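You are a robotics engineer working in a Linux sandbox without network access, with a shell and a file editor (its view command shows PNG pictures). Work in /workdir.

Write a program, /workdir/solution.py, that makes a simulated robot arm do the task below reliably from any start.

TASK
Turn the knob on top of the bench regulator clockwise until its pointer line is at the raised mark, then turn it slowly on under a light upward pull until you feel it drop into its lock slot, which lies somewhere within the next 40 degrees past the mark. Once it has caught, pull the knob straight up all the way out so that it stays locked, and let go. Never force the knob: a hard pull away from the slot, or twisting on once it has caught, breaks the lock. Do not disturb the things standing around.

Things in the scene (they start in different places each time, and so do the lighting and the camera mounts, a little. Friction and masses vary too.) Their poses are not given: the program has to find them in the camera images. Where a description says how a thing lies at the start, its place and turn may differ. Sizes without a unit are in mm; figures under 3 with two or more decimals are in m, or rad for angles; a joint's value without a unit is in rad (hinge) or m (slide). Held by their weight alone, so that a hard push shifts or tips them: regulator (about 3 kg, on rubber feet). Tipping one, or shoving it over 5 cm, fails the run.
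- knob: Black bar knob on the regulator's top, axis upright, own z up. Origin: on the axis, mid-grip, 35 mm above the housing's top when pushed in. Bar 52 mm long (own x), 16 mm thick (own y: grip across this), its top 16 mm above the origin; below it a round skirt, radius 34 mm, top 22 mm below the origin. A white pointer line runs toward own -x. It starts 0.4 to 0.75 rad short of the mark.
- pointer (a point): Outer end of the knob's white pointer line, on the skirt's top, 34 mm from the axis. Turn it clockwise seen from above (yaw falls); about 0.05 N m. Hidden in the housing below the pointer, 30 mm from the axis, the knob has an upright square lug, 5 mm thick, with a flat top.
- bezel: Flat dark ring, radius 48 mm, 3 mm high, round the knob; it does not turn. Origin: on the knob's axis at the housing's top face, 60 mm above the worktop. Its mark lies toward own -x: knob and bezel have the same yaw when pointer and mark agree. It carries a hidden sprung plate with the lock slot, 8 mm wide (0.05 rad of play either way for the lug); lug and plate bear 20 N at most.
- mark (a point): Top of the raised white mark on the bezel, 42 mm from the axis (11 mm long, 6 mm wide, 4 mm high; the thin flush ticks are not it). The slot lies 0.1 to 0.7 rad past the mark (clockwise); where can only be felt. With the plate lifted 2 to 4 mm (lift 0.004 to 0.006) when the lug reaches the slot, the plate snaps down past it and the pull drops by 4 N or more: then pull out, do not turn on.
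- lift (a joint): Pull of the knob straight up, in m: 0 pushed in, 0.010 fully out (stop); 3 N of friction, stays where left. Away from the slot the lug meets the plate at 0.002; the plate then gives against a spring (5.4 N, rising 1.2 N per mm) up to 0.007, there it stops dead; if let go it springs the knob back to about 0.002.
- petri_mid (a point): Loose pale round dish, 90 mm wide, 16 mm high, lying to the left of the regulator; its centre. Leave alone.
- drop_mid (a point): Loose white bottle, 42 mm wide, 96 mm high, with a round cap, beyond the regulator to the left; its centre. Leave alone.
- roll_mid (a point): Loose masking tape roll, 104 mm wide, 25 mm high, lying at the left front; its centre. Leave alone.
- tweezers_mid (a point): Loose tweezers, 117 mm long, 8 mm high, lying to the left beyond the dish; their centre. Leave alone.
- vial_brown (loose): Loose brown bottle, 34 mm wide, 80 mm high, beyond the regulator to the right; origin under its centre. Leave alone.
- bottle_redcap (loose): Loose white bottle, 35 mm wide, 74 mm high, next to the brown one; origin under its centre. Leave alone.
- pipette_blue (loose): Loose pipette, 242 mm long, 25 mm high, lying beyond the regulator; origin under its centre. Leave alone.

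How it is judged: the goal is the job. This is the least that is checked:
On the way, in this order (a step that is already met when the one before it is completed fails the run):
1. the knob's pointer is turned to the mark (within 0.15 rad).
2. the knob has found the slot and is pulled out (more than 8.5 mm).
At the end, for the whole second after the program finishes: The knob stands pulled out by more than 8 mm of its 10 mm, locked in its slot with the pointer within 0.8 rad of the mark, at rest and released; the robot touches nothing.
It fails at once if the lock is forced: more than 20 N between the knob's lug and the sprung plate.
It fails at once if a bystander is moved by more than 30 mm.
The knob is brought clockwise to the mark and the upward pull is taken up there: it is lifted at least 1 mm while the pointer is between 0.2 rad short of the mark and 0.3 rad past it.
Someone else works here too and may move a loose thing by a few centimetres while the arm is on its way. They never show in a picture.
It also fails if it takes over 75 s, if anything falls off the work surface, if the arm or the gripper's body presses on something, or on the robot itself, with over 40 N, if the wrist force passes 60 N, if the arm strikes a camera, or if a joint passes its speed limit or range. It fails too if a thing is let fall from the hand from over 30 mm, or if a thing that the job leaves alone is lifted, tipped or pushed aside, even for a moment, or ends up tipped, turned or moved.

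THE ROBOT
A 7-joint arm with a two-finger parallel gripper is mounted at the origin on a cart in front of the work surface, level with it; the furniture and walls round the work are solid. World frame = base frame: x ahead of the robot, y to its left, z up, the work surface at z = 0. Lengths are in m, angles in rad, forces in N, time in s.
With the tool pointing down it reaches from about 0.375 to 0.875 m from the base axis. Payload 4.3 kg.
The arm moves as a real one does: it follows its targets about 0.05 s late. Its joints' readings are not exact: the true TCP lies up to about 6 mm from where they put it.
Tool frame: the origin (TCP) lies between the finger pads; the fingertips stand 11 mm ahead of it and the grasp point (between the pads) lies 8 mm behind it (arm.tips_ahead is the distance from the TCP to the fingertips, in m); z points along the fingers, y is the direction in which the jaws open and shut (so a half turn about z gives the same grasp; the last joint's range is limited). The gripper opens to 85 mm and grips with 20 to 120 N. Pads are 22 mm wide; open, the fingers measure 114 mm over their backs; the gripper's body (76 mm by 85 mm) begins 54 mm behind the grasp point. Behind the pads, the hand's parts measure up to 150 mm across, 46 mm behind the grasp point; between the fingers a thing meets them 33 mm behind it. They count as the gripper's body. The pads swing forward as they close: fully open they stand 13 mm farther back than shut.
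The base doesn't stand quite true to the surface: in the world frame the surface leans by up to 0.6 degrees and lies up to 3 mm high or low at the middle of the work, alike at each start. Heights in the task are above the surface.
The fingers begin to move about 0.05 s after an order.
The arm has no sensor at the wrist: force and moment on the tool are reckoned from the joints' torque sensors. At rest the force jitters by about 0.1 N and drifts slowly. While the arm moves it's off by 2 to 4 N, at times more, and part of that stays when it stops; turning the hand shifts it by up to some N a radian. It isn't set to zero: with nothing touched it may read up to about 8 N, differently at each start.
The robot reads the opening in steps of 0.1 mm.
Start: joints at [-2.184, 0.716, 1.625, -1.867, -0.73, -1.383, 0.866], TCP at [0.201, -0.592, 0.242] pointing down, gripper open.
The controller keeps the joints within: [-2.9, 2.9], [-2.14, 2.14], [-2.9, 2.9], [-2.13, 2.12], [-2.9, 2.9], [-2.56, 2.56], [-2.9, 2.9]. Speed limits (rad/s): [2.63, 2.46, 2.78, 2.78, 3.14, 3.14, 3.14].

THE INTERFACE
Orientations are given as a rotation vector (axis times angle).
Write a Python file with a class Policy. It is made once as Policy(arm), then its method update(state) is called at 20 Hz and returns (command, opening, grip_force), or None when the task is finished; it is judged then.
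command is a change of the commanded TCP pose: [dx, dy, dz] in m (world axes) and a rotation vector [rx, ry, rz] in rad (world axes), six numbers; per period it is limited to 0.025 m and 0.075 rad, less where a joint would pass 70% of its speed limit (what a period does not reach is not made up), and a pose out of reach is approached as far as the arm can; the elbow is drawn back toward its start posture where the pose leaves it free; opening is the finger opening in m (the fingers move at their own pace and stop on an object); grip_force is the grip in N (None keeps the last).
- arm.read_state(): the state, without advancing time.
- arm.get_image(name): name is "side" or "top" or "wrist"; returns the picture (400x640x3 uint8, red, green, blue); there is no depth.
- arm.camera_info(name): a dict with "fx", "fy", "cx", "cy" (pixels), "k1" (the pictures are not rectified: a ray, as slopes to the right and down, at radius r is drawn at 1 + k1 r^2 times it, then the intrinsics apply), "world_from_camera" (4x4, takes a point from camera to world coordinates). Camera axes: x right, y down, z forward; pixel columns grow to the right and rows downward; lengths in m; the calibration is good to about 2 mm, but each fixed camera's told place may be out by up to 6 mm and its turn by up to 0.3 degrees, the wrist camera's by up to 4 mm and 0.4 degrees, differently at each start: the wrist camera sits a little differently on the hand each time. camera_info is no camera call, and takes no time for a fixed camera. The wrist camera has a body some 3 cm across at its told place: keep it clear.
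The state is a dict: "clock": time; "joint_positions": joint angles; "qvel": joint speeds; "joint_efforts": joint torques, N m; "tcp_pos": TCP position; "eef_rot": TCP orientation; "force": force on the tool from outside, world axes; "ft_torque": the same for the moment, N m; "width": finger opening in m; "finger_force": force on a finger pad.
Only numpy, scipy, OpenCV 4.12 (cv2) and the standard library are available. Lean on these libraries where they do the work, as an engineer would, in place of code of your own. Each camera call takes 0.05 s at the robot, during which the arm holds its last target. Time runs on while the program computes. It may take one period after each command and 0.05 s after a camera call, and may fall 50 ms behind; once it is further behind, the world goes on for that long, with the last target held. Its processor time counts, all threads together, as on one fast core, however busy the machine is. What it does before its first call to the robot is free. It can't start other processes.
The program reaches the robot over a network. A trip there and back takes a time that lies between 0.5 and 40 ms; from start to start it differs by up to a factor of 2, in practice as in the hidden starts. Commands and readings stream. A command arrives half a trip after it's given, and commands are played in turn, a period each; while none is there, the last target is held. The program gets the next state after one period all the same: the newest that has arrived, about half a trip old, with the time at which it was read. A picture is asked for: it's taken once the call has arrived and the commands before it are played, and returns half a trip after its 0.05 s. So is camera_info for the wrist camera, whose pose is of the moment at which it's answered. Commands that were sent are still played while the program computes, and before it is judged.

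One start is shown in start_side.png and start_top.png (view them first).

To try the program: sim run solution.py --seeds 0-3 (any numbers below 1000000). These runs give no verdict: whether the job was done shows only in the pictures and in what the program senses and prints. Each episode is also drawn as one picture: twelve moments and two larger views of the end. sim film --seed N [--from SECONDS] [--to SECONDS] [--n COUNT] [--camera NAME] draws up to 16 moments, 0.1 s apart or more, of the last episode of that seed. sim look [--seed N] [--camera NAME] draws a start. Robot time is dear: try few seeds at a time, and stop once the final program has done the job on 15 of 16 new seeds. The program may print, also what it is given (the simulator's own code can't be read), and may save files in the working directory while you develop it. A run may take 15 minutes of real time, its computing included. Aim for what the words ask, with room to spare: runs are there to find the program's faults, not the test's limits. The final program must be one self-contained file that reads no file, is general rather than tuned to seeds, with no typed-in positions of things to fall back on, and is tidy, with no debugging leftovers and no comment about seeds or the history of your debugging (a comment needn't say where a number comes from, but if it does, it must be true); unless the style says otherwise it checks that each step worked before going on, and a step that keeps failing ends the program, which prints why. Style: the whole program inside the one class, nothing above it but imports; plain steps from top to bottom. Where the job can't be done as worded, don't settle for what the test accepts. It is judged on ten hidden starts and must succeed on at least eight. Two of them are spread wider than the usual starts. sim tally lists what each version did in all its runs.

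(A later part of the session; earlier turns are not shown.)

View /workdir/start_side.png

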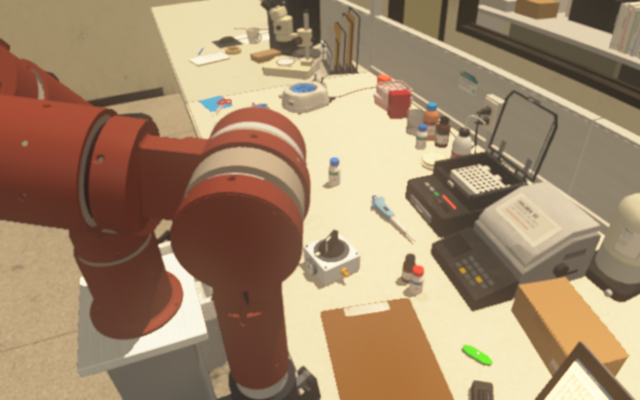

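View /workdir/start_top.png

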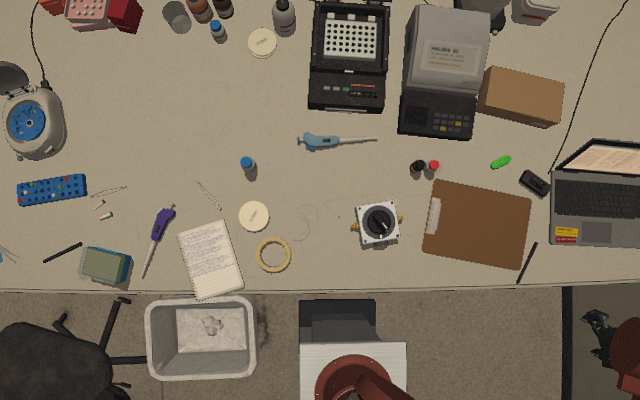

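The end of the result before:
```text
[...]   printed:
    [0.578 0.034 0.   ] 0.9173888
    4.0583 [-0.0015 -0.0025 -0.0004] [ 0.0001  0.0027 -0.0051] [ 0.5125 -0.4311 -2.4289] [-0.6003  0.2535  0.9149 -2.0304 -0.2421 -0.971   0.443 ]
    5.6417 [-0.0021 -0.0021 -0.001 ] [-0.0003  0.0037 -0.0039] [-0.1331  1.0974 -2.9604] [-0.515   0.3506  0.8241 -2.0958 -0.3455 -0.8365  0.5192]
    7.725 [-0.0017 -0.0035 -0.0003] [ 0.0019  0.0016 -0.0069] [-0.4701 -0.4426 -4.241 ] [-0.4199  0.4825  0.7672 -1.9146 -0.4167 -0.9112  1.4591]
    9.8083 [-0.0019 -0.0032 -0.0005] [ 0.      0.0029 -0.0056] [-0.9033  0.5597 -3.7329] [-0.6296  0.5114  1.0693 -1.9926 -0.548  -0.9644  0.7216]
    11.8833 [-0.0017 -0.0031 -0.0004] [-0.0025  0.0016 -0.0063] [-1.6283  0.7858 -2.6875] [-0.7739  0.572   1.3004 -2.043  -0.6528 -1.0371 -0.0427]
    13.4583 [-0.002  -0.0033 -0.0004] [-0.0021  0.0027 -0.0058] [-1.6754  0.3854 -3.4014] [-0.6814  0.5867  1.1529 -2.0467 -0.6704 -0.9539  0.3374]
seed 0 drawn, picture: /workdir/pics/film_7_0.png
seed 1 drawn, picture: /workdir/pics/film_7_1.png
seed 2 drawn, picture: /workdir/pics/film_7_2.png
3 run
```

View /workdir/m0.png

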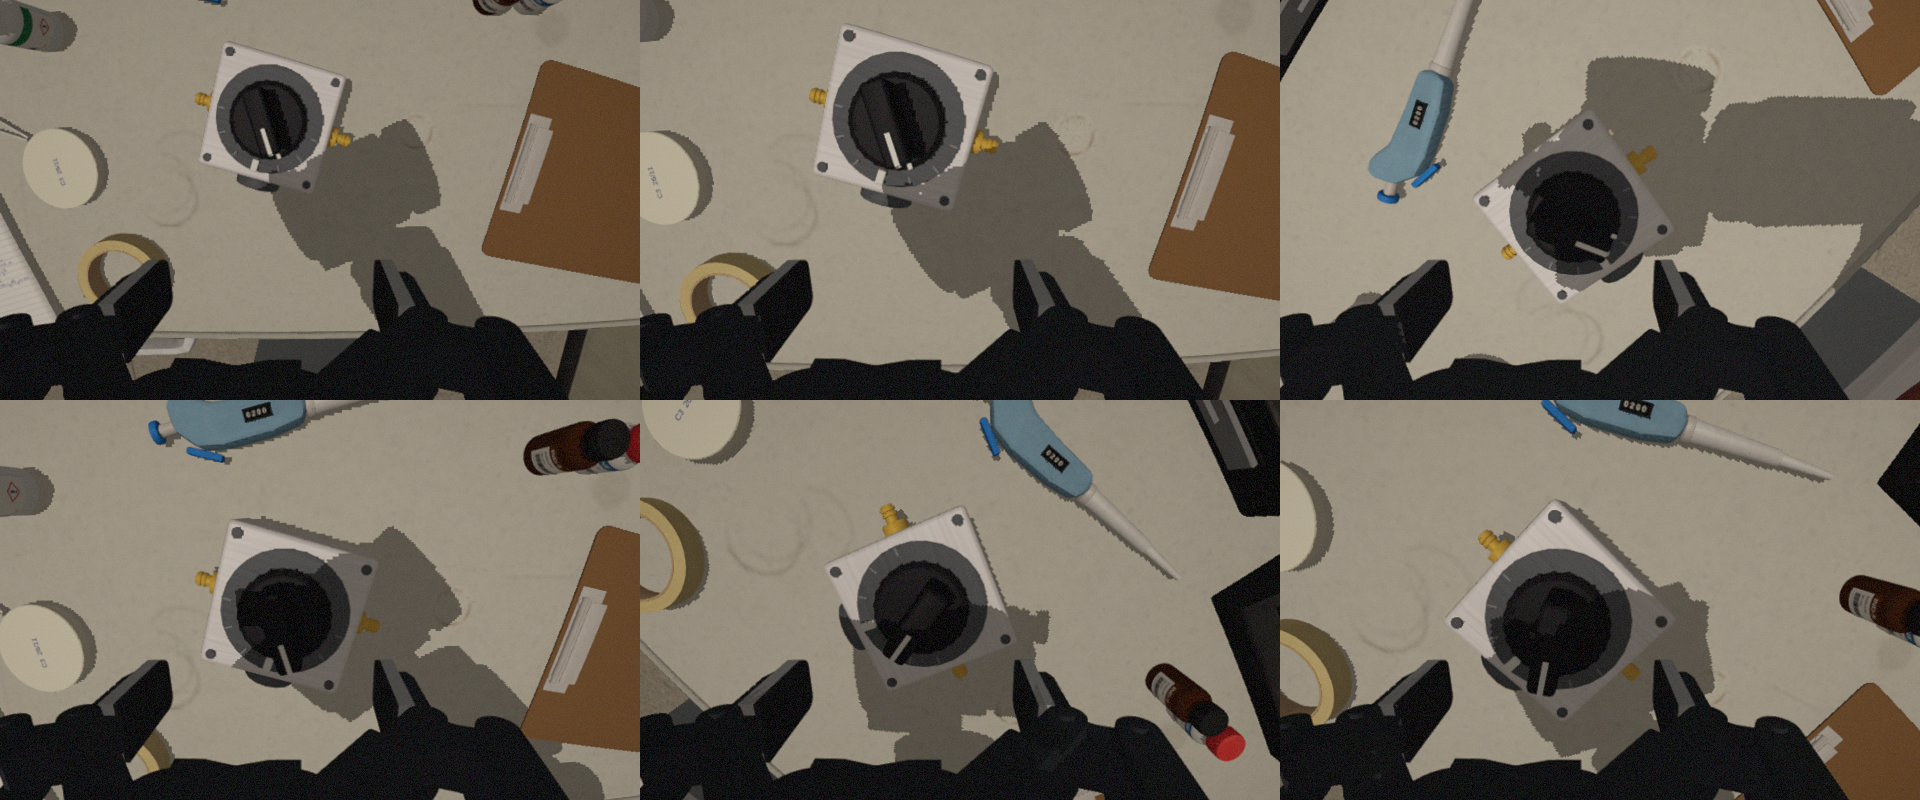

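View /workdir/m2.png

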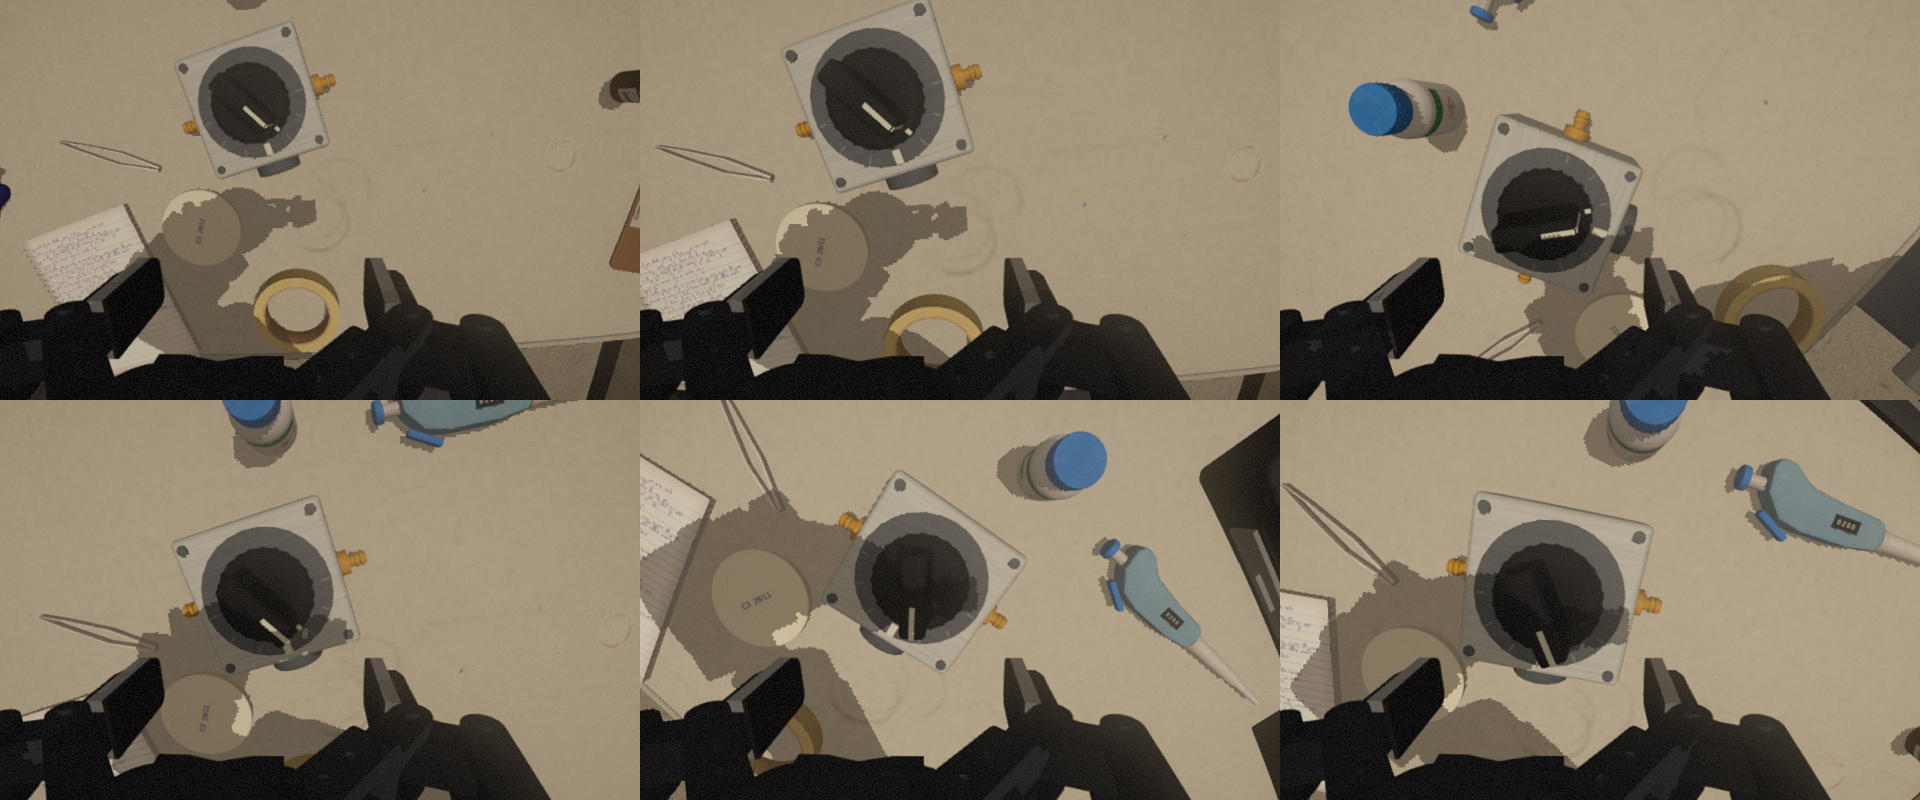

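```bash
cd /workdir; cat > vis.py <<'E'
import numpy as np, cv2, pickle, glob
from scipy.spatial.transform import Rotation as R
from scipy.optimize import least_squares
from scipy.ndimage import map_coordinates, gaussian_filter, gaussian_filter1d
np.set_printoptions(precision=4,suppress=True,linewidth=160)
def proj(c,P):
    T=np.array(c['world_from_camera']); q=(P-T[:3,3])@T[:3,:3]; u=q[...,:2]/q[...,2:]
    u=u*(1+c['k1']*(u**2).sum(-1,keepdims=True)); return u*[c['fx'],c['fy']]+[c['cx'],c['cy']]
def samp(g,c,P):
    uv=proj(c,P); return map_coordinates(g,[uv[...,1],uv[...,0]],order=1,mode='nearest')
def coarse(g,c,k):
    X,Y=np.meshgrid(k[0]+np.arange(-.12,.12,.002),k[1]+np.arange(-.12,.12,.002),indexing='ij')
    G=samp(g,c,np.dstack([X,Y,X*0+.063])).astype('f4')
    r=np.hypot(*np.mgrid[-28:29,-28:29])*.002
    t=np.log(np.where(r<.034,30,np.where(r<.048,75,170))).astype('f4')
    m=cv2.matchTemplate(G,t,cv2.TM_CCOEFF_NORMED,mask=(r<.056).astype('f4'))
    i,j=np.unravel_index(np.nanargmax(m),m.shape); return np.array([X[i+28,j+28],Y[i+28,j+28],.063]),m[i,j]
def fit(g,c,k):
    a=np.linspace(0,2*np.pi,180,endpoint=False); d=np.c_[np.cos(a),np.sin(a),0*a]; o=np.array(c['world_from_camera'])[:3,3]
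    for w in (.006,.003,.002):
        r=.048+np.arange(-w,w,.0001)
        p=gaussian_filter1d(samp(g,c,k+d[:,None]*r[:,None]),5,axis=1,order=1)
        ray=k+d*r[p.argmax(1)][:,None]-o
        def res(k):
            z=k[2]-.003*(((o-k)*d).sum(1)>.048)
            return np.linalg.norm((o+ray*((z-o[2])/ray[:,2])[:,None]-k)[:,:2],axis=1)-.048
        s=least_squares(res,k,loss='cauchy',f_scale=.0003,x_scale=.001); k=s.x
    return k,np.mean(abs(s.fun)<.0006)
if __name__=='__main__':
  for f in sorted(glob.glob('data/d_*')):
    k0,d,l=pickle.load(open(f,'rb')); A=[];B=[];ims=[]
    for n,im,c,st in d[1:7]:
        g=np.log(cv2.cvtColor(im,cv2.COLOR_RGB2GRAY)+8.)
        k,sc=coarse(g,c,k0); k2,q=fit(g,c,k); Rt=R.from_rotvec(st['eef_rot']).as_matrix()
        T=np.array(c['world_from_camera'])
        print(k,round(float(sc),2),k2,round(q,2),Rt.T@(T[:3,3]-st['tcp_pos']))
        A.append(np.c_[np.eye(2),-Rt[:2,:2]]);B.append(k2[:2])
        X,Y=np.meshgrid(np.arange(.06,-.06,-.0004),np.arange(.06,-.06,-.0004),indexing='ij')
        ims.append(np.vstack([np.exp(samp(g,c,k2+np.dstack([X,Y,X*0+z])))*1.4 for z in (.004,.048)]))
    A=np.vstack(A[2:]);B=np.hstack(B[2:]);x=np.linalg.lstsq(A,B)[0];print(x,(A@x-B)*1e3)
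    cv2.imwrite(f[5:-3]+'.png',np.hstack(ims))
    cv2.imwrite(f[5:-3]+'f.png',cv2.resize(d[1][1][230:400,60:480,::-1]*1.8,None,fx=4,fy=4,interpolation=0))
E
python3 vis.py; for s in 4 5 6 7 8 9 10 11 12 13 14 15; do sim look --seed $s --camera top; done
```

```text
[0.568 0.032 0.063] 0.87 [0.568  0.0326 0.059 ] 0.93 [ 0.0656  0.0205 -0.1328]
[0.568 0.032 0.063] 0.86 [0.5682 0.0319 0.0603] 0.93 [ 0.0657  0.0206 -0.1331]
[0.57  0.034 0.063] 0.89 [0.5694 0.035  0.0596] 0.99 [ 0.0652  0.0199 -0.1326]
[0.568 0.032 0.063] 0.87 [0.5676 0.0318 0.0601] 0.97 [ 0.0655  0.0211 -0.1326]
[0.568 0.028 0.063] 0.83 [0.5687 0.0293 0.0605] 0.94 [ 0.0654  0.0207 -0.1328]
[0.568 0.03  0.063] 0.83 [0.5681 0.0307 0.0608] 0.96 [ 0.0657  0.0202 -0.1328]
[0.5712 0.0319 0.0036 0.0003] [-0.0776 -0.1503  0.0849  0.4038  0.1024 -0.0015 -0.1097 -0.252 ]
[0.566 0.034 0.063] 0.84 [0.5656 0.0342 0.0577] 0.95 [ 0.0655  0.0205 -0.1328]
[0.582 0.024 0.063] 0.83 [0.5825 0.0252 0.0586] 0.92 [ 0.0657  0.0205 -0.1331]
[0.584 0.028 0.063] 0.82 [0.5836 0.0289 0.0582] 0.93 [ 0.0653  0.02   -0.1327]
[0.582 0.024 0.063] 0.86 [0.582  0.0255 0.0584] 0.93 [ 0.0655  0.021  -0.1327]
[0.584 0.022 0.063] 0.88 [0.5835 0.0227 0.0587] 0.95 [ 0.0655  0.0206 -0.1328]
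[0.582 0.024 0.063] 0.85 [0.5825 0.0244 0.0591] 0.93 [ 0.0657  0.0203 -0.1328]
[0.5859 0.0258 0.0038 0.    ] [-0.0399 -0.0873  0.0383  0.3495 -0.0046  0.1353  0.0063 -0.3976]
[0.618 0.22  0.063] 0.91 [0.6171 0.2195 0.0581] 0.97 [ 0.0657  0.0199 -0.1325]
[0.618 0.22  0.063] 0.9 [0.6176 0.2195 0.0595] 0.97 [ 0.0656  0.0197 -0.1331]
[0.622 0.222 0.063] 0.82 [0.6214 0.2199 0.0596] 0.96 [ 0.0653  0.0201 -0.1327]
[0.616 0.22  0.063] 0.85 [0.6173 0.219  0.06  ] 0.98 [ 0.0654  0.0207 -0.1324]
[0.614 0.216 0.063] 0.87 [0.6152 0.2165 0.0607] 0.97 [ 0.0662  0.0195 -0.1329]
[0.614 0.218 0.063] 0.85 [0.6161 0.2179 0.0611] 0.97 [ 0.0658  0.02   -0.1331]
[0.6197 0.2156 0.0023 0.0037] [-0.1592 -0.1964  0.1933  0.426   0.165  -0.2203 -0.1991 -0.0093]
picture: /workdir/pics/look_3.png
picture: /workdir/pics/look_4.png
picture: /workdir/pics/look_5.png
picture: /workdir/pics/look_6.png
picture: /workdir/pics/look_7.png
picture: /workdir/pics/look_8.png
picture: /workdir/pics/look_9.png
picture: /workdir/pics/look_10.png
picture: /workdir/pics/look_11.png
picture: /workdir/pics/look_12.png
picture: /workdir/pics/look_13.png
picture: /workdir/pics/look_14.png
[ WARN:0@0.577] global loadsave.cpp:1063 imwrite_ Unsupported depth image for selected encoder is fallbacked to CV_8U.
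```

```bash
cd /workdir; python3 -c "
import cv2,glob,pickle,numpy as np
np.set_printoptions(precision=4,suppress=True,linewidth=200)
I=[cv2.imread(f'pics/look_{i}.png') for i in range(3,15)];print(I[0].shape)
I=[cv2.resize(i,(640,400))[100:300,190:490] for i in I]
cv2.imwrite('m.png',cv2.resize(np.vstack([np.hstack(I[i:i+4]) for i in (0,4,8)]),None,fx=1.5,fy=1.5))
f=sorted(glob.glob('data/d_*'))
cv2.imwrite('m2.png',np.vstack([cv2.imread(x[5:-3]+'.png') for x in f[::2]]))
k,d,l=pickle.load(open(f[0],'rb'))
for s in l[110:235:2]: print(round(s['clock'],2),s['tcp_pos'],s['force'].round(1),s['joint_positions'].round(3))
"; python3 -c "import matplotlib"
```

View /workdir/m.png

View /workdir/m2.png

```text
(400, 640, 3)
5.67 [0.51  0.008 0.179] [-6.9 -1.6 -3.7] [-0.527  0.35   0.829 -2.097 -0.347 -0.837  0.514]
5.87 [0.5103 0.0075 0.1795] [-6.7 -1.3 -4. ] [-0.528  0.349  0.83  -2.097 -0.347 -0.837  0.516]
5.97 [0.5103 0.0075 0.1795] [-6.7 -1.8 -4. ] [-0.528  0.35   0.83  -2.097 -0.347 -0.837  0.534]
6.07 [0.5121 0.0079 0.1793] [-6.5 -0.  -4.6] [-0.522  0.352  0.824 -2.092 -0.347 -0.837  0.572]
6.17 [0.517  0.0087 0.1791] [-5.6  0.4 -4.7] [-0.51   0.36   0.81  -2.079 -0.35  -0.839  0.626]
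6.27 [0.5223 0.01   0.1783] [-5.7 -0.1 -5.5] [-0.494  0.372  0.794 -2.062 -0.353 -0.844  0.693]
6.37 [0.528  0.012  0.1772] [-4.5  0.9 -4.3] [-0.475  0.384  0.775 -2.043 -0.355 -0.849  0.769]
6.47 [0.5342 0.0141 0.1761] [-5.6  1.3 -3.9] [-0.455  0.397  0.756 -2.022 -0.357 -0.855  0.852]
6.57 [0.5408 0.0162 0.1751] [-5.1  1.5 -4.7] [-0.434  0.411  0.735 -2.    -0.358 -0.861  0.938]
6.67 [0.5475 0.0182 0.1741] [-3.9  3.  -4.2] [-0.413  0.424  0.714 -1.977 -0.358 -0.867  1.023]
6.77 [0.554  0.0202 0.1731] [-4.2  2.2 -5.3] [-0.393  0.437  0.696 -1.955 -0.358 -0.873  1.107]
6.87 [0.5602 0.0221 0.1722] [-3.9  3.8 -5. ] [-0.379  0.449  0.683 -1.936 -0.36  -0.879  1.187]
6.97 [0.5656 0.024  0.1714] [-3.1  2.4 -4.1] [-0.37   0.46   0.678 -1.92  -0.363 -0.885  1.261]
7.07 [0.5701 0.025  0.1707] [-2.7  3.  -4.8] [-0.367  0.469  0.677 -1.908 -0.368 -0.89   1.324]
7.17 [0.5731 0.0247 0.1699] [-1.7  3.2 -3.6] [-0.367  0.475  0.679 -1.901 -0.375 -0.895  1.374]
7.27 [0.5749 0.0267 0.1696] [-0.9  3.7 -4.9] [-0.37   0.479  0.689 -1.898 -0.382 -0.898  1.407]
7.37 [0.577  0.0284 0.1704] [-1.   2.7 -5. ] [-0.381  0.48   0.707 -1.898 -0.39  -0.902  1.422]
7.47 [0.5797 0.0288 0.172 ] [ 0.1  2.  -5.4] [-0.395  0.48   0.727 -1.899 -0.398 -0.905  1.431]
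7.57 [0.5796 0.0279 0.172 ] [ 0.3  2.8 -4.7] [-0.408  0.48   0.743 -1.903 -0.405 -0.907  1.438]
7.67 [0.5775 0.0267 0.1707] [ 0.7  3.4 -5.2] [-0.418  0.481  0.755 -1.91  -0.411 -0.909  1.446]
7.77 [0.5763 0.0265 0.1698] [ 0.9  3.6 -5.3] [-0.427  0.482  0.768 -1.915 -0.417 -0.911  1.452]
7.97 [0.5766 0.0274 0.1697] [ 0.9  3.6 -4.8] [-0.435  0.483  0.78  -1.918 -0.422 -0.912  1.457]
8.07 [0.5767 0.0264 0.1699] [ 0.7  3.4 -4.5] [-0.444  0.483  0.791 -1.921 -0.428 -0.915  1.449]
8.17 [0.5766 0.0274 0.17  ] [-0.3  3.2 -4.5] [-0.459  0.484  0.815 -1.928 -0.438 -0.917  1.421]
8.27 [0.5764 0.0283 0.1698] [-2.   2.5 -3.9] [-0.477  0.485  0.84  -1.935 -0.448 -0.92   1.378]
8.37 [0.5764 0.0279 0.1698] [-2.1  1.5 -3.7] [-0.495  0.486  0.865 -1.941 -0.459 -0.924  1.323]
8.47 [0.5764 0.0275 0.1698] [-2.5  1.9 -4. ] [-0.513  0.488  0.891 -1.948 -0.47  -0.928  1.259]
8.57 [0.5764 0.0275 0.1698] [-3.1  2.4 -3.9] [-0.532  0.49   0.917 -1.955 -0.482 -0.933  1.188]
8.67 [0.5764 0.0276 0.1698] [-4.6  1.7 -4.5] [-0.551  0.493  0.944 -1.962 -0.493 -0.938  1.113]
8.77 [0.5764 0.0276 0.1698] [-3.8  1.2 -4.9] [-0.568  0.496  0.97  -1.968 -0.504 -0.942  1.038]
8.87 [0.5764 0.0275 0.1698] [-4.8  1.4 -4.1] [-0.585  0.499  0.994 -1.974 -0.515 -0.947  0.964]
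8.97 [0.5764 0.0275 0.1698] [-5.9 -0.5 -4. ] [-0.6    0.502  1.015 -1.98  -0.524 -0.952  0.895]
9.07 [0.5764 0.0275 0.1698] [-6.9 -1.5 -4.2] [-0.612  0.505  1.034 -1.984 -0.532 -0.956  0.833]
9.17 [0.5764 0.0275 0.1697] [-6.2 -0.5 -4.2] [-0.623  0.507  1.05  -1.988 -0.539 -0.959  0.782]
9.27 [0.5764 0.0275 0.1697] [-6.5 -0.7 -2.8] [-0.631  0.51   1.062 -1.991 -0.544 -0.962  0.744]
9.37 [0.5763 0.0274 0.1697] [-5.5 -0.5 -3.7] [-0.636  0.511  1.069 -1.993 -0.547 -0.964  0.721]
9.47 [0.5763 0.0273 0.1696] [-6.  -0.9 -3.9] [-0.637  0.511  1.07  -1.993 -0.548 -0.964  0.715]
9.57 [0.5763 0.0273 0.1696] [-6.  -0.9 -3.9] [-0.637  0.511  1.07  -1.993 -0.548 -0.964  0.715]
9.67 [0.5763 0.0273 0.1696] [-6.2 -1.1 -4. ] [-0.637  0.511  1.07  -1.993 -0.548 -0.964  0.715]
9.77 [0.5763 0.0273 0.1696] [-6.2 -1.  -3.9] [-0.637  0.511  1.07  -1.993 -0.548 -0.964  0.715]
9.87 [0.5762 0.0269 0.1695] [-6.  -1.  -3.8] [-0.637  0.511  1.069 -1.993 -0.548 -0.964  0.715]
10.07 [0.5761 0.0261 0.1693] [-6.3 -1.3 -3.3] [-0.637  0.511  1.068 -1.993 -0.548 -0.964  0.713]
10.18 [0.576  0.0262 0.1694] [-5.7 -1.6 -3.7] [-0.637  0.511  1.068 -1.993 -0.548 -0.965  0.697]
10.28 [0.5766 0.027  0.1701] [-5.8 -2.9 -4.1] [-0.639  0.512  1.076 -1.994 -0.553 -0.968  0.664]
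10.38 [0.577  0.0284 0.1705] [-6.5 -1.8 -3.6] [-0.648  0.514  1.092 -1.997 -0.56  -0.971  0.618]
10.47 [0.5768 0.0288 0.1704] [-6.1 -1.1 -4.6] [-0.66   0.518  1.111 -2.002 -0.567 -0.976  0.56 ]
10.57 [0.5767 0.0285 0.1703] [-7.  -2.4 -4.1] [-0.673  0.522  1.131 -2.007 -0.576 -0.981  0.493]
10.68 [0.5767 0.0284 0.1702] [-6.5 -3.6 -4.1] [-0.688  0.528  1.154 -2.012 -0.586 -0.988  0.421]
10.78 [0.5767 0.0284 0.1702] [-7.7 -3.6 -3.4] [-0.703  0.533  1.177 -2.017 -0.597 -0.995  0.346]
10.88 [0.5767 0.0284 0.1702] [-7.9 -3.9 -3.5] [-0.718  0.54   1.201 -2.022 -0.607 -1.002  0.27 ]
10.97 [0.5767 0.0284 0.1701] [-6.6 -4.9 -5. ] [-0.732  0.546  1.224 -2.027 -0.618 -1.009  0.196]
11.07 [0.5766 0.0284 0.17  ] [-7.5 -5.7 -5.3] [-0.745  0.553  1.245 -2.031 -0.627 -1.017  0.127]
11.18 [0.5766 0.0284 0.17  ] [-7.6 -6.7 -5.2] [-0.756  0.559  1.264 -2.035 -0.636 -1.023  0.066]
11.28 [0.5766 0.0284 0.1699] [-8.5 -7.2 -5.5] [-0.766  0.564  1.28  -2.039 -0.643 -1.029  0.015]
11.38 [0.5765 0.0284 0.1699] [-8.1 -7.2 -5. ] [-0.773  0.568  1.291 -2.041 -0.648 -1.034 -0.023]
11.47 [0.5765 0.0284 0.1698] [-7.4 -7.  -5.6] [-0.777  0.571  1.298 -2.043 -0.652 -1.036 -0.045]
11.57 [0.5764 0.0281 0.1697] [-7.2 -6.8 -5.2] [-0.779  0.572  1.301 -2.043 -0.653 -1.037 -0.05 ]
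11.68 [0.5764 0.0278 0.1697] [-7.3 -6.9 -5.1] [-0.78   0.572  1.301 -2.043 -0.653 -1.037 -0.05 ]
11.78 [0.5764 0.0276 0.1697] [-7.  -6.7 -5. ] [-0.78   0.572  1.301 -2.043 -0.653 -1.037 -0.05 ]
11.88 [0.5764 0.0273 0.1697] [-6.8 -6.7 -5.3] [-0.78   0.572  1.301 -2.043 -0.653 -1.037 -0.05 ]
11.97 [0.5764 0.027  0.1697] [-6.5 -6.8 -5.3] [-0.781  0.572  1.301 -2.043 -0.653 -1.037 -0.05 ]
12.18 [0.5762 0.0268 0.1695] [-6.5 -6.8 -5.6] [-0.781  0.572  1.301 -2.044 -0.653 -1.037 -0.05 ]
12.28 [0.5758 0.0264 0.1692] [-7.5 -5.6 -4.7] [-0.781  0.572  1.3   -2.045 -0.653 -1.037 -0.032]
Traceback (most recent call last):
  File "<string>", line 1, in <module>
    import matplotlib
ModuleNotFoundError: No module named 'matplotlib'
```

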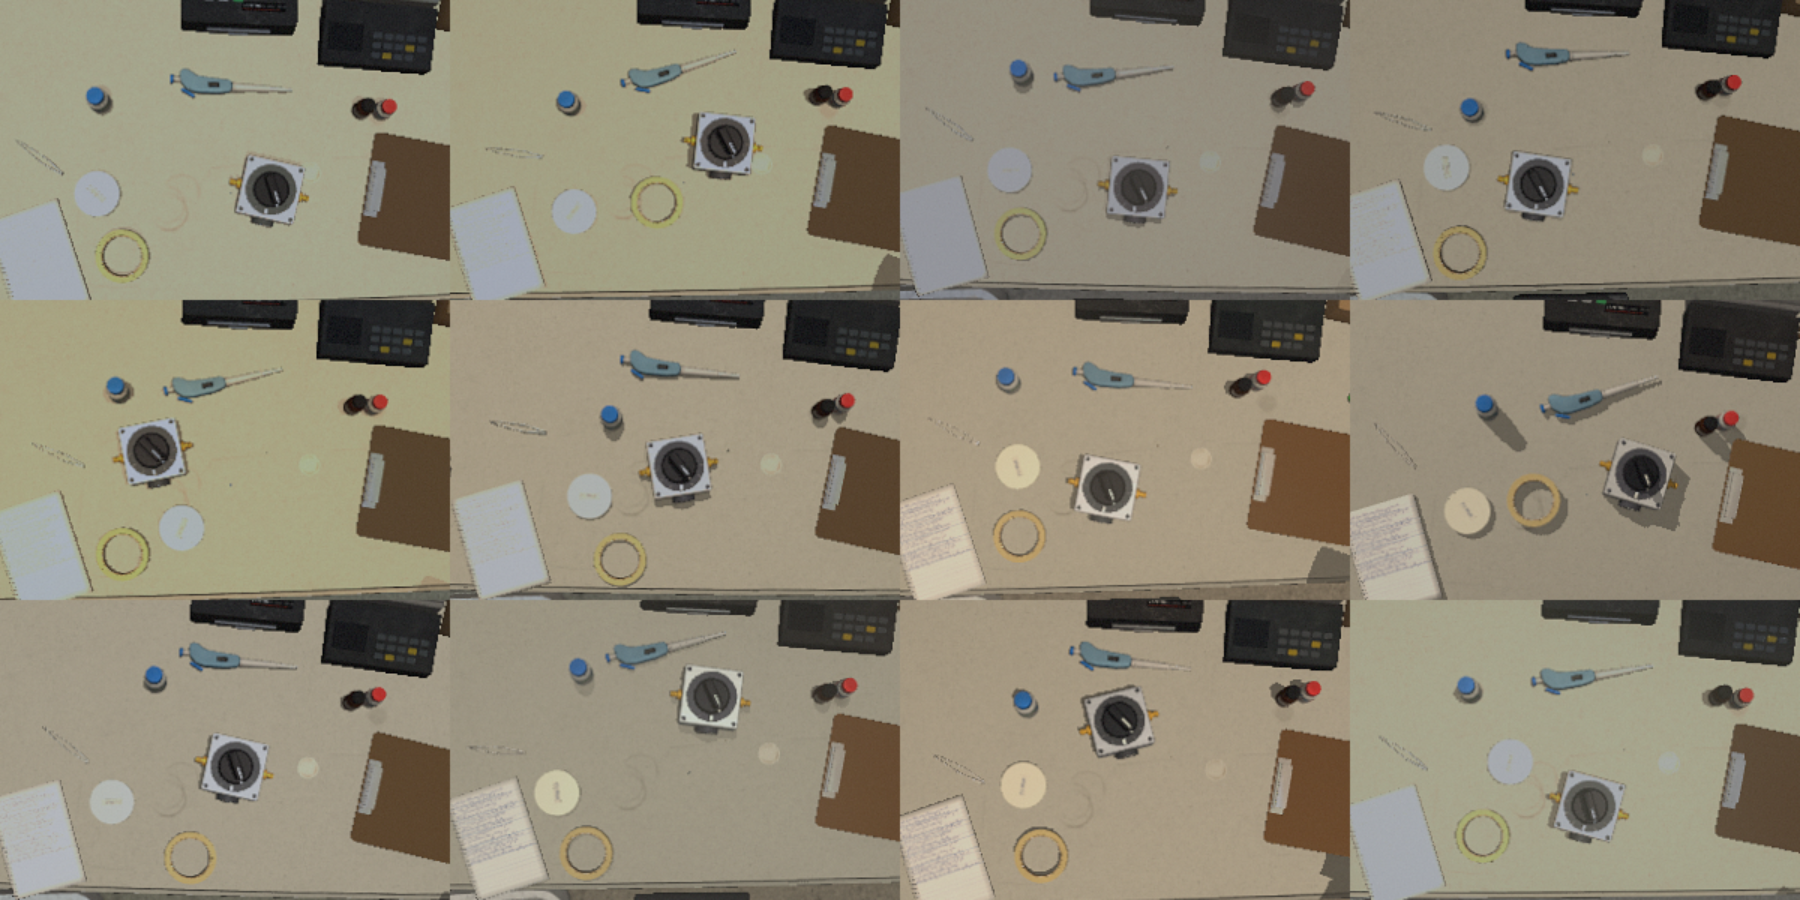

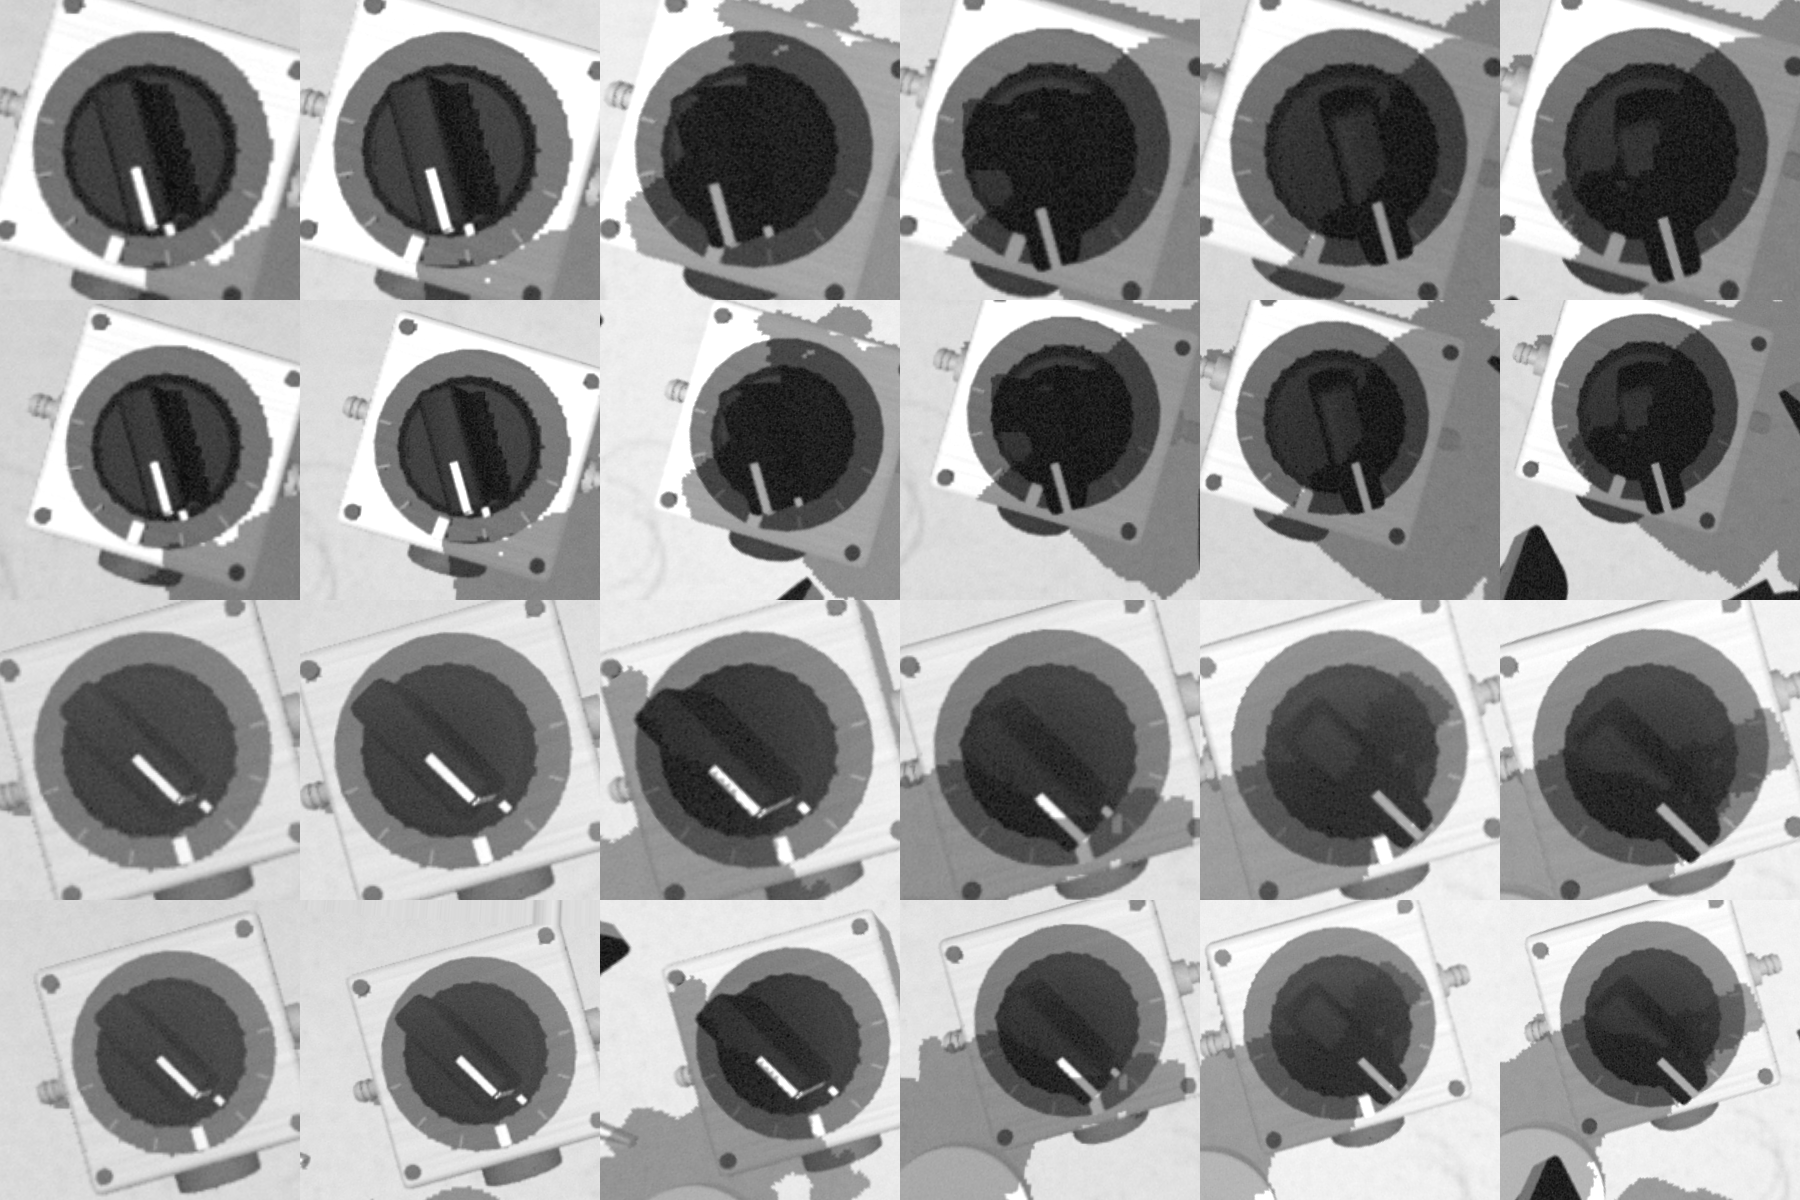

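```bash
cd /workdir; cat > t2.py <<'E'
from vis import *
from scipy.ndimage import uniform_filter1d
def stripe(g,c,k,z,r0,r1,w,mid,span):
    a=mid+np.arange(-span,span,.004); r=np.linspace(r0,r1,12); off=np.array([-.25,0,.25,-.9,.9])*w
    A=a[:,None,None]+off[None,None,:]/r[None,:,None]
    v=samp(g,c,k+np.stack([-r[:,None]*np.cos(A),-r[:,None]*np.sin(A),z+0*A],-1))
    s=(v[...,:3].mean(-1)-v[...,3:].max(-1)).mean(1)
    i=s.argmax(); wt=np.clip(s-s[i]/2,0,None)*(abs(a-a[i])<w/r0)
    return round(float(a@wt/wt.sum()),3), round(float(s[i]),2), round(float(s[abs(a-a[i])>.25].max()),2)
for f in sorted(glob.glob('data/d_*')):
    k0,d,l=pickle.load(open(f,'rb'))
    q=np.abs([s['qvel'] for s in l])/[2.63, 2.46, 2.78, 2.78, 3.14, 3.14, 3.14]; print(q.max(0),q.argmax(0))
    for n,im,c,st in d[1:7]:
        g=cv2.cvtColor(im,cv2.COLOR_RGB2GRAY)+8.
        k,sc=coarse(np.log(g),c,k0); k2,q=fit(g,c,k);g=np.log(g)
        p=stripe(g,c,k2,.048,.010,.023,.003,0,np.pi)
        print(k2,q,p,stripe(g,c,k2,.004,.039,.045,.006,p[0]-.575,.4))
for s in l[0:80:3]: print(s['tcp_pos'],s['joint_positions'].round(2),s['qvel'].round(2))
E
python3 t2.py
```

```text
[0.6302 0.6902 0.8708 0.128  0.4946 0.4574 0.5256] [27 25 25 19 24 24 23]
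[0.568  0.0324 0.0599] 0.95 (0.271, 1.32, 0.02) (-0.355, 0.83, 0.0)
[0.5682 0.0318 0.0608] 0.9333333333333333 (0.267, 1.51, 0.01) (-0.354, 0.81, 0.0)
[0.5694 0.0348 0.0602] 0.9888888888888889 (0.268, 1.5, 0.03) (-0.322, 0.28, -0.02)
[0.5678 0.0317 0.0608] 0.9611111111111111 (0.279, 1.57, 0.31) (0.026, 1.57, 0.93)
[0.5688 0.0294 0.0612] 0.9222222222222223 (0.295, 1.72, 0.11) (-0.348, 0.44, 0.04)
[0.5682 0.0307 0.0613] 0.9555555555555556 (0.289, 1.61, 0.09) (-0.353, 0.9, 0.04)
[0.6366 0.6845 0.8852 0.1293 0.4902 0.4653 0.5372] [27 24 25 18 24 23 23]
[0.5656 0.0341 0.0585] 0.9388888888888889 (0.338, 1.18, 0.05) (-0.28, 0.82, 0.01)
[0.5825 0.0251 0.0591] 0.9166666666666666 (0.339, 1.29, 0.02) (-0.281, 0.79, 0.01)
[0.5836 0.0287 0.0587] 0.9277777777777778 (0.343, 1.25, 0.02) (-0.275, 0.8, 0.02)
[0.5821 0.0254 0.0589] 0.9388888888888889 (0.347, 1.6, 0.06) (0.152, 1.08, 0.87)
[0.5836 0.0228 0.0593] 0.9333333333333333 (0.375, 1.77, 0.05) (-0.277, 0.9, 0.1)
[0.5826 0.0244 0.0595] 0.9277777777777778 (0.362, 1.83, 0.05) (-0.276, 0.89, -0.0)
[0.7319 0.6894 0.9241 0.1595 0.5023 0.4715 0.4981] [26 21 22 16 20 20 19]
[0.617  0.2194 0.0588] 0.9722222222222222 (0.802, 1.22, 0.01) (0.315, 0.68, 0.05)
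[0.6175 0.2194 0.0599] 0.9666666666666667 (0.797, 1.33, 0.04) (0.313, 0.68, 0.05)
[0.6214 0.2197 0.0601] 0.95 (0.796, 1.46, 0.02) (0.326, 0.67, 0.06)
[0.6174 0.2189 0.0604] 0.9777777777777777 (0.785, 1.4, 0.01) (0.322, 0.7, 0.05)
[0.6153 0.2165 0.061 ] 0.9777777777777777 (0.796, 1.18, 0.19) (0.315, 0.94, 0.34)
[0.6162 0.2179 0.0614] 0.9777777777777777 (0.785, 1.41, 0.04) (0.472, 1.11, 0.08)
[ 0.2011 -0.5915  0.2419] [-2.18  0.72  1.62 -1.87 -0.73 -1.38  0.87] [-0.  0.  0.  0.  0.  0.  0.]
[ 0.2011 -0.5915  0.2419] [-2.18  0.72  1.62 -1.87 -0.73 -1.38  0.87] [-0.   -0.01  0.01 -0.02  0.   -0.   -0.  ]
[ 0.2061 -0.5832  0.2416] [-2.19  0.71  1.64 -1.89 -0.72 -1.37  0.87] [-0.04 -0.11  0.16 -0.25  0.12  0.13  0.04]
[ 0.2141 -0.564   0.2418] [-2.2   0.69  1.67 -1.93 -0.7  -1.35  0.88] [-0.07 -0.18  0.23 -0.34  0.14  0.16  0.06]
[ 0.2236 -0.5409  0.2422] [-2.21  0.66  1.71 -1.99 -0.68 -1.32  0.89] [-0.07 -0.2   0.29 -0.38  0.2   0.2   0.08]
[ 0.2363 -0.5117  0.242 ] [-2.22  0.62  1.76 -2.05 -0.64 -1.29  0.9 ] [-0.06 -0.25  0.37 -0.44  0.26  0.26  0.08]
[ 0.2524 -0.4765  0.2412] [-2.22  0.58  1.81 -2.11 -0.59 -1.24  0.9 ] [ 0.03 -0.54  0.12 -0.41  0.55  0.62 -0.5 ]
[ 0.2809 -0.4412  0.2388] [-2.13  0.39  1.63 -2.13 -0.4  -1.05  0.69] [ 1.27 -1.7  -2.39 -0.    1.44  1.04 -1.42]
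[ 0.2683 -0.4178  0.2474] [-1.89  0.2   1.27 -2.13 -0.26 -0.97  0.51] [ 1.86 -0.68 -2.09 -0.    0.61  0.31 -0.93]
[ 0.2952 -0.3715  0.246 ] [-1.6   0.16  1.   -2.13 -0.18 -0.94  0.4 ] [ 1.9  -0.06 -1.6  -0.    0.41  0.16 -0.5 ]
[ 0.3189 -0.3203  0.2399] [-1.32  0.15  0.78 -2.13 -0.13 -0.92  0.35] [ 1.8  -0.04 -1.35  0.    0.25  0.09 -0.2 ]
[ 0.3406 -0.2698  0.2388] [-1.07  0.14  0.61 -2.13 -0.1  -0.91  0.34] [ 1.56 -0.04 -0.89  0.    0.16  0.05  0.  ]
[ 0.3634 -0.2182  0.2386] [-0.86  0.14  0.51 -2.13 -0.09 -0.91  0.36] [ 1.25 -0.   -0.45  0.    0.08  0.02  0.2 ]
[ 0.3854 -0.1669  0.2382] [-0.7   0.14  0.47 -2.13 -0.08 -0.9   0.4 ] [ 0.89 -0.   -0.01 -0.    0.   -0.    0.33]
[ 0.4061 -0.1171  0.2382] [-0.59  0.14  0.5  -2.13 -0.08 -0.9   0.46] [ 0.52  0.01  0.36 -0.   -0.02  0.    0.41]
[ 0.428  -0.0681  0.2377] [-0.52  0.15  0.56 -2.12 -0.09 -0.9   0.52] [ 0.45  0.1   0.41  0.1  -0.14 -0.02  0.4 ]
[ 0.449  -0.0225  0.2378] [-0.46  0.17  0.62 -2.1  -0.12 -0.92  0.58] [ 0.43  0.18  0.32  0.2  -0.17 -0.09  0.37]
[0.4686 0.0204 0.2375] [-0.4   0.2   0.66 -2.07 -0.15 -0.93  0.63] [ 0.38  0.23  0.3   0.25 -0.21 -0.12  0.32]
[0.4865 0.0602 0.2372] [-0.34  0.24  0.7  -2.03 -0.18 -0.95  0.67] [ 0.33  0.25  0.25  0.28 -0.23 -0.15  0.26]
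[0.5026 0.0955 0.2371] [-0.3   0.27  0.74 -1.98 -0.21 -0.97  0.71] [ 0.29  0.26  0.2   0.31 -0.24 -0.18  0.21]
[0.5188 0.1258 0.2378] [-0.26  0.31  0.77 -1.93 -0.25 -1.    0.74] [ 0.19  0.26  0.23  0.31 -0.24 -0.17  0.18]
[0.5314 0.1519 0.2375] [-0.24  0.35  0.81 -1.89 -0.29 -1.03  0.76] [ 0.07  0.2   0.29  0.2  -0.21 -0.15  0.16]
[0.5389 0.17   0.2372] [-0.24  0.37  0.85 -1.87 -0.32 -1.05  0.79] [-0.    0.13  0.27  0.11 -0.18 -0.12  0.14]
[0.543  0.1822 0.2376] [-0.24  0.39  0.89 -1.86 -0.34 -1.06  0.81] [-0.09  0.06  0.25  0.02 -0.12 -0.06  0.11]
[0.5464 0.1843 0.2391] [-0.27  0.39  0.92 -1.86 -0.35 -1.07  0.82] [-0.18 -0.    0.2  -0.   -0.05 -0.01  0.09]
[0.5478 0.1813 0.2398] [-0.29  0.39  0.95 -1.87 -0.36 -1.07  0.83] [-0.15 -0.    0.18 -0.08 -0.06 -0.02  0.08]
[0.5455 0.1801 0.2387] [-0.31  0.39  0.98 -1.88 -0.37 -1.07  0.84] [-0.11  0.    0.17 -0.06 -0.05 -0.02  0.07]
```

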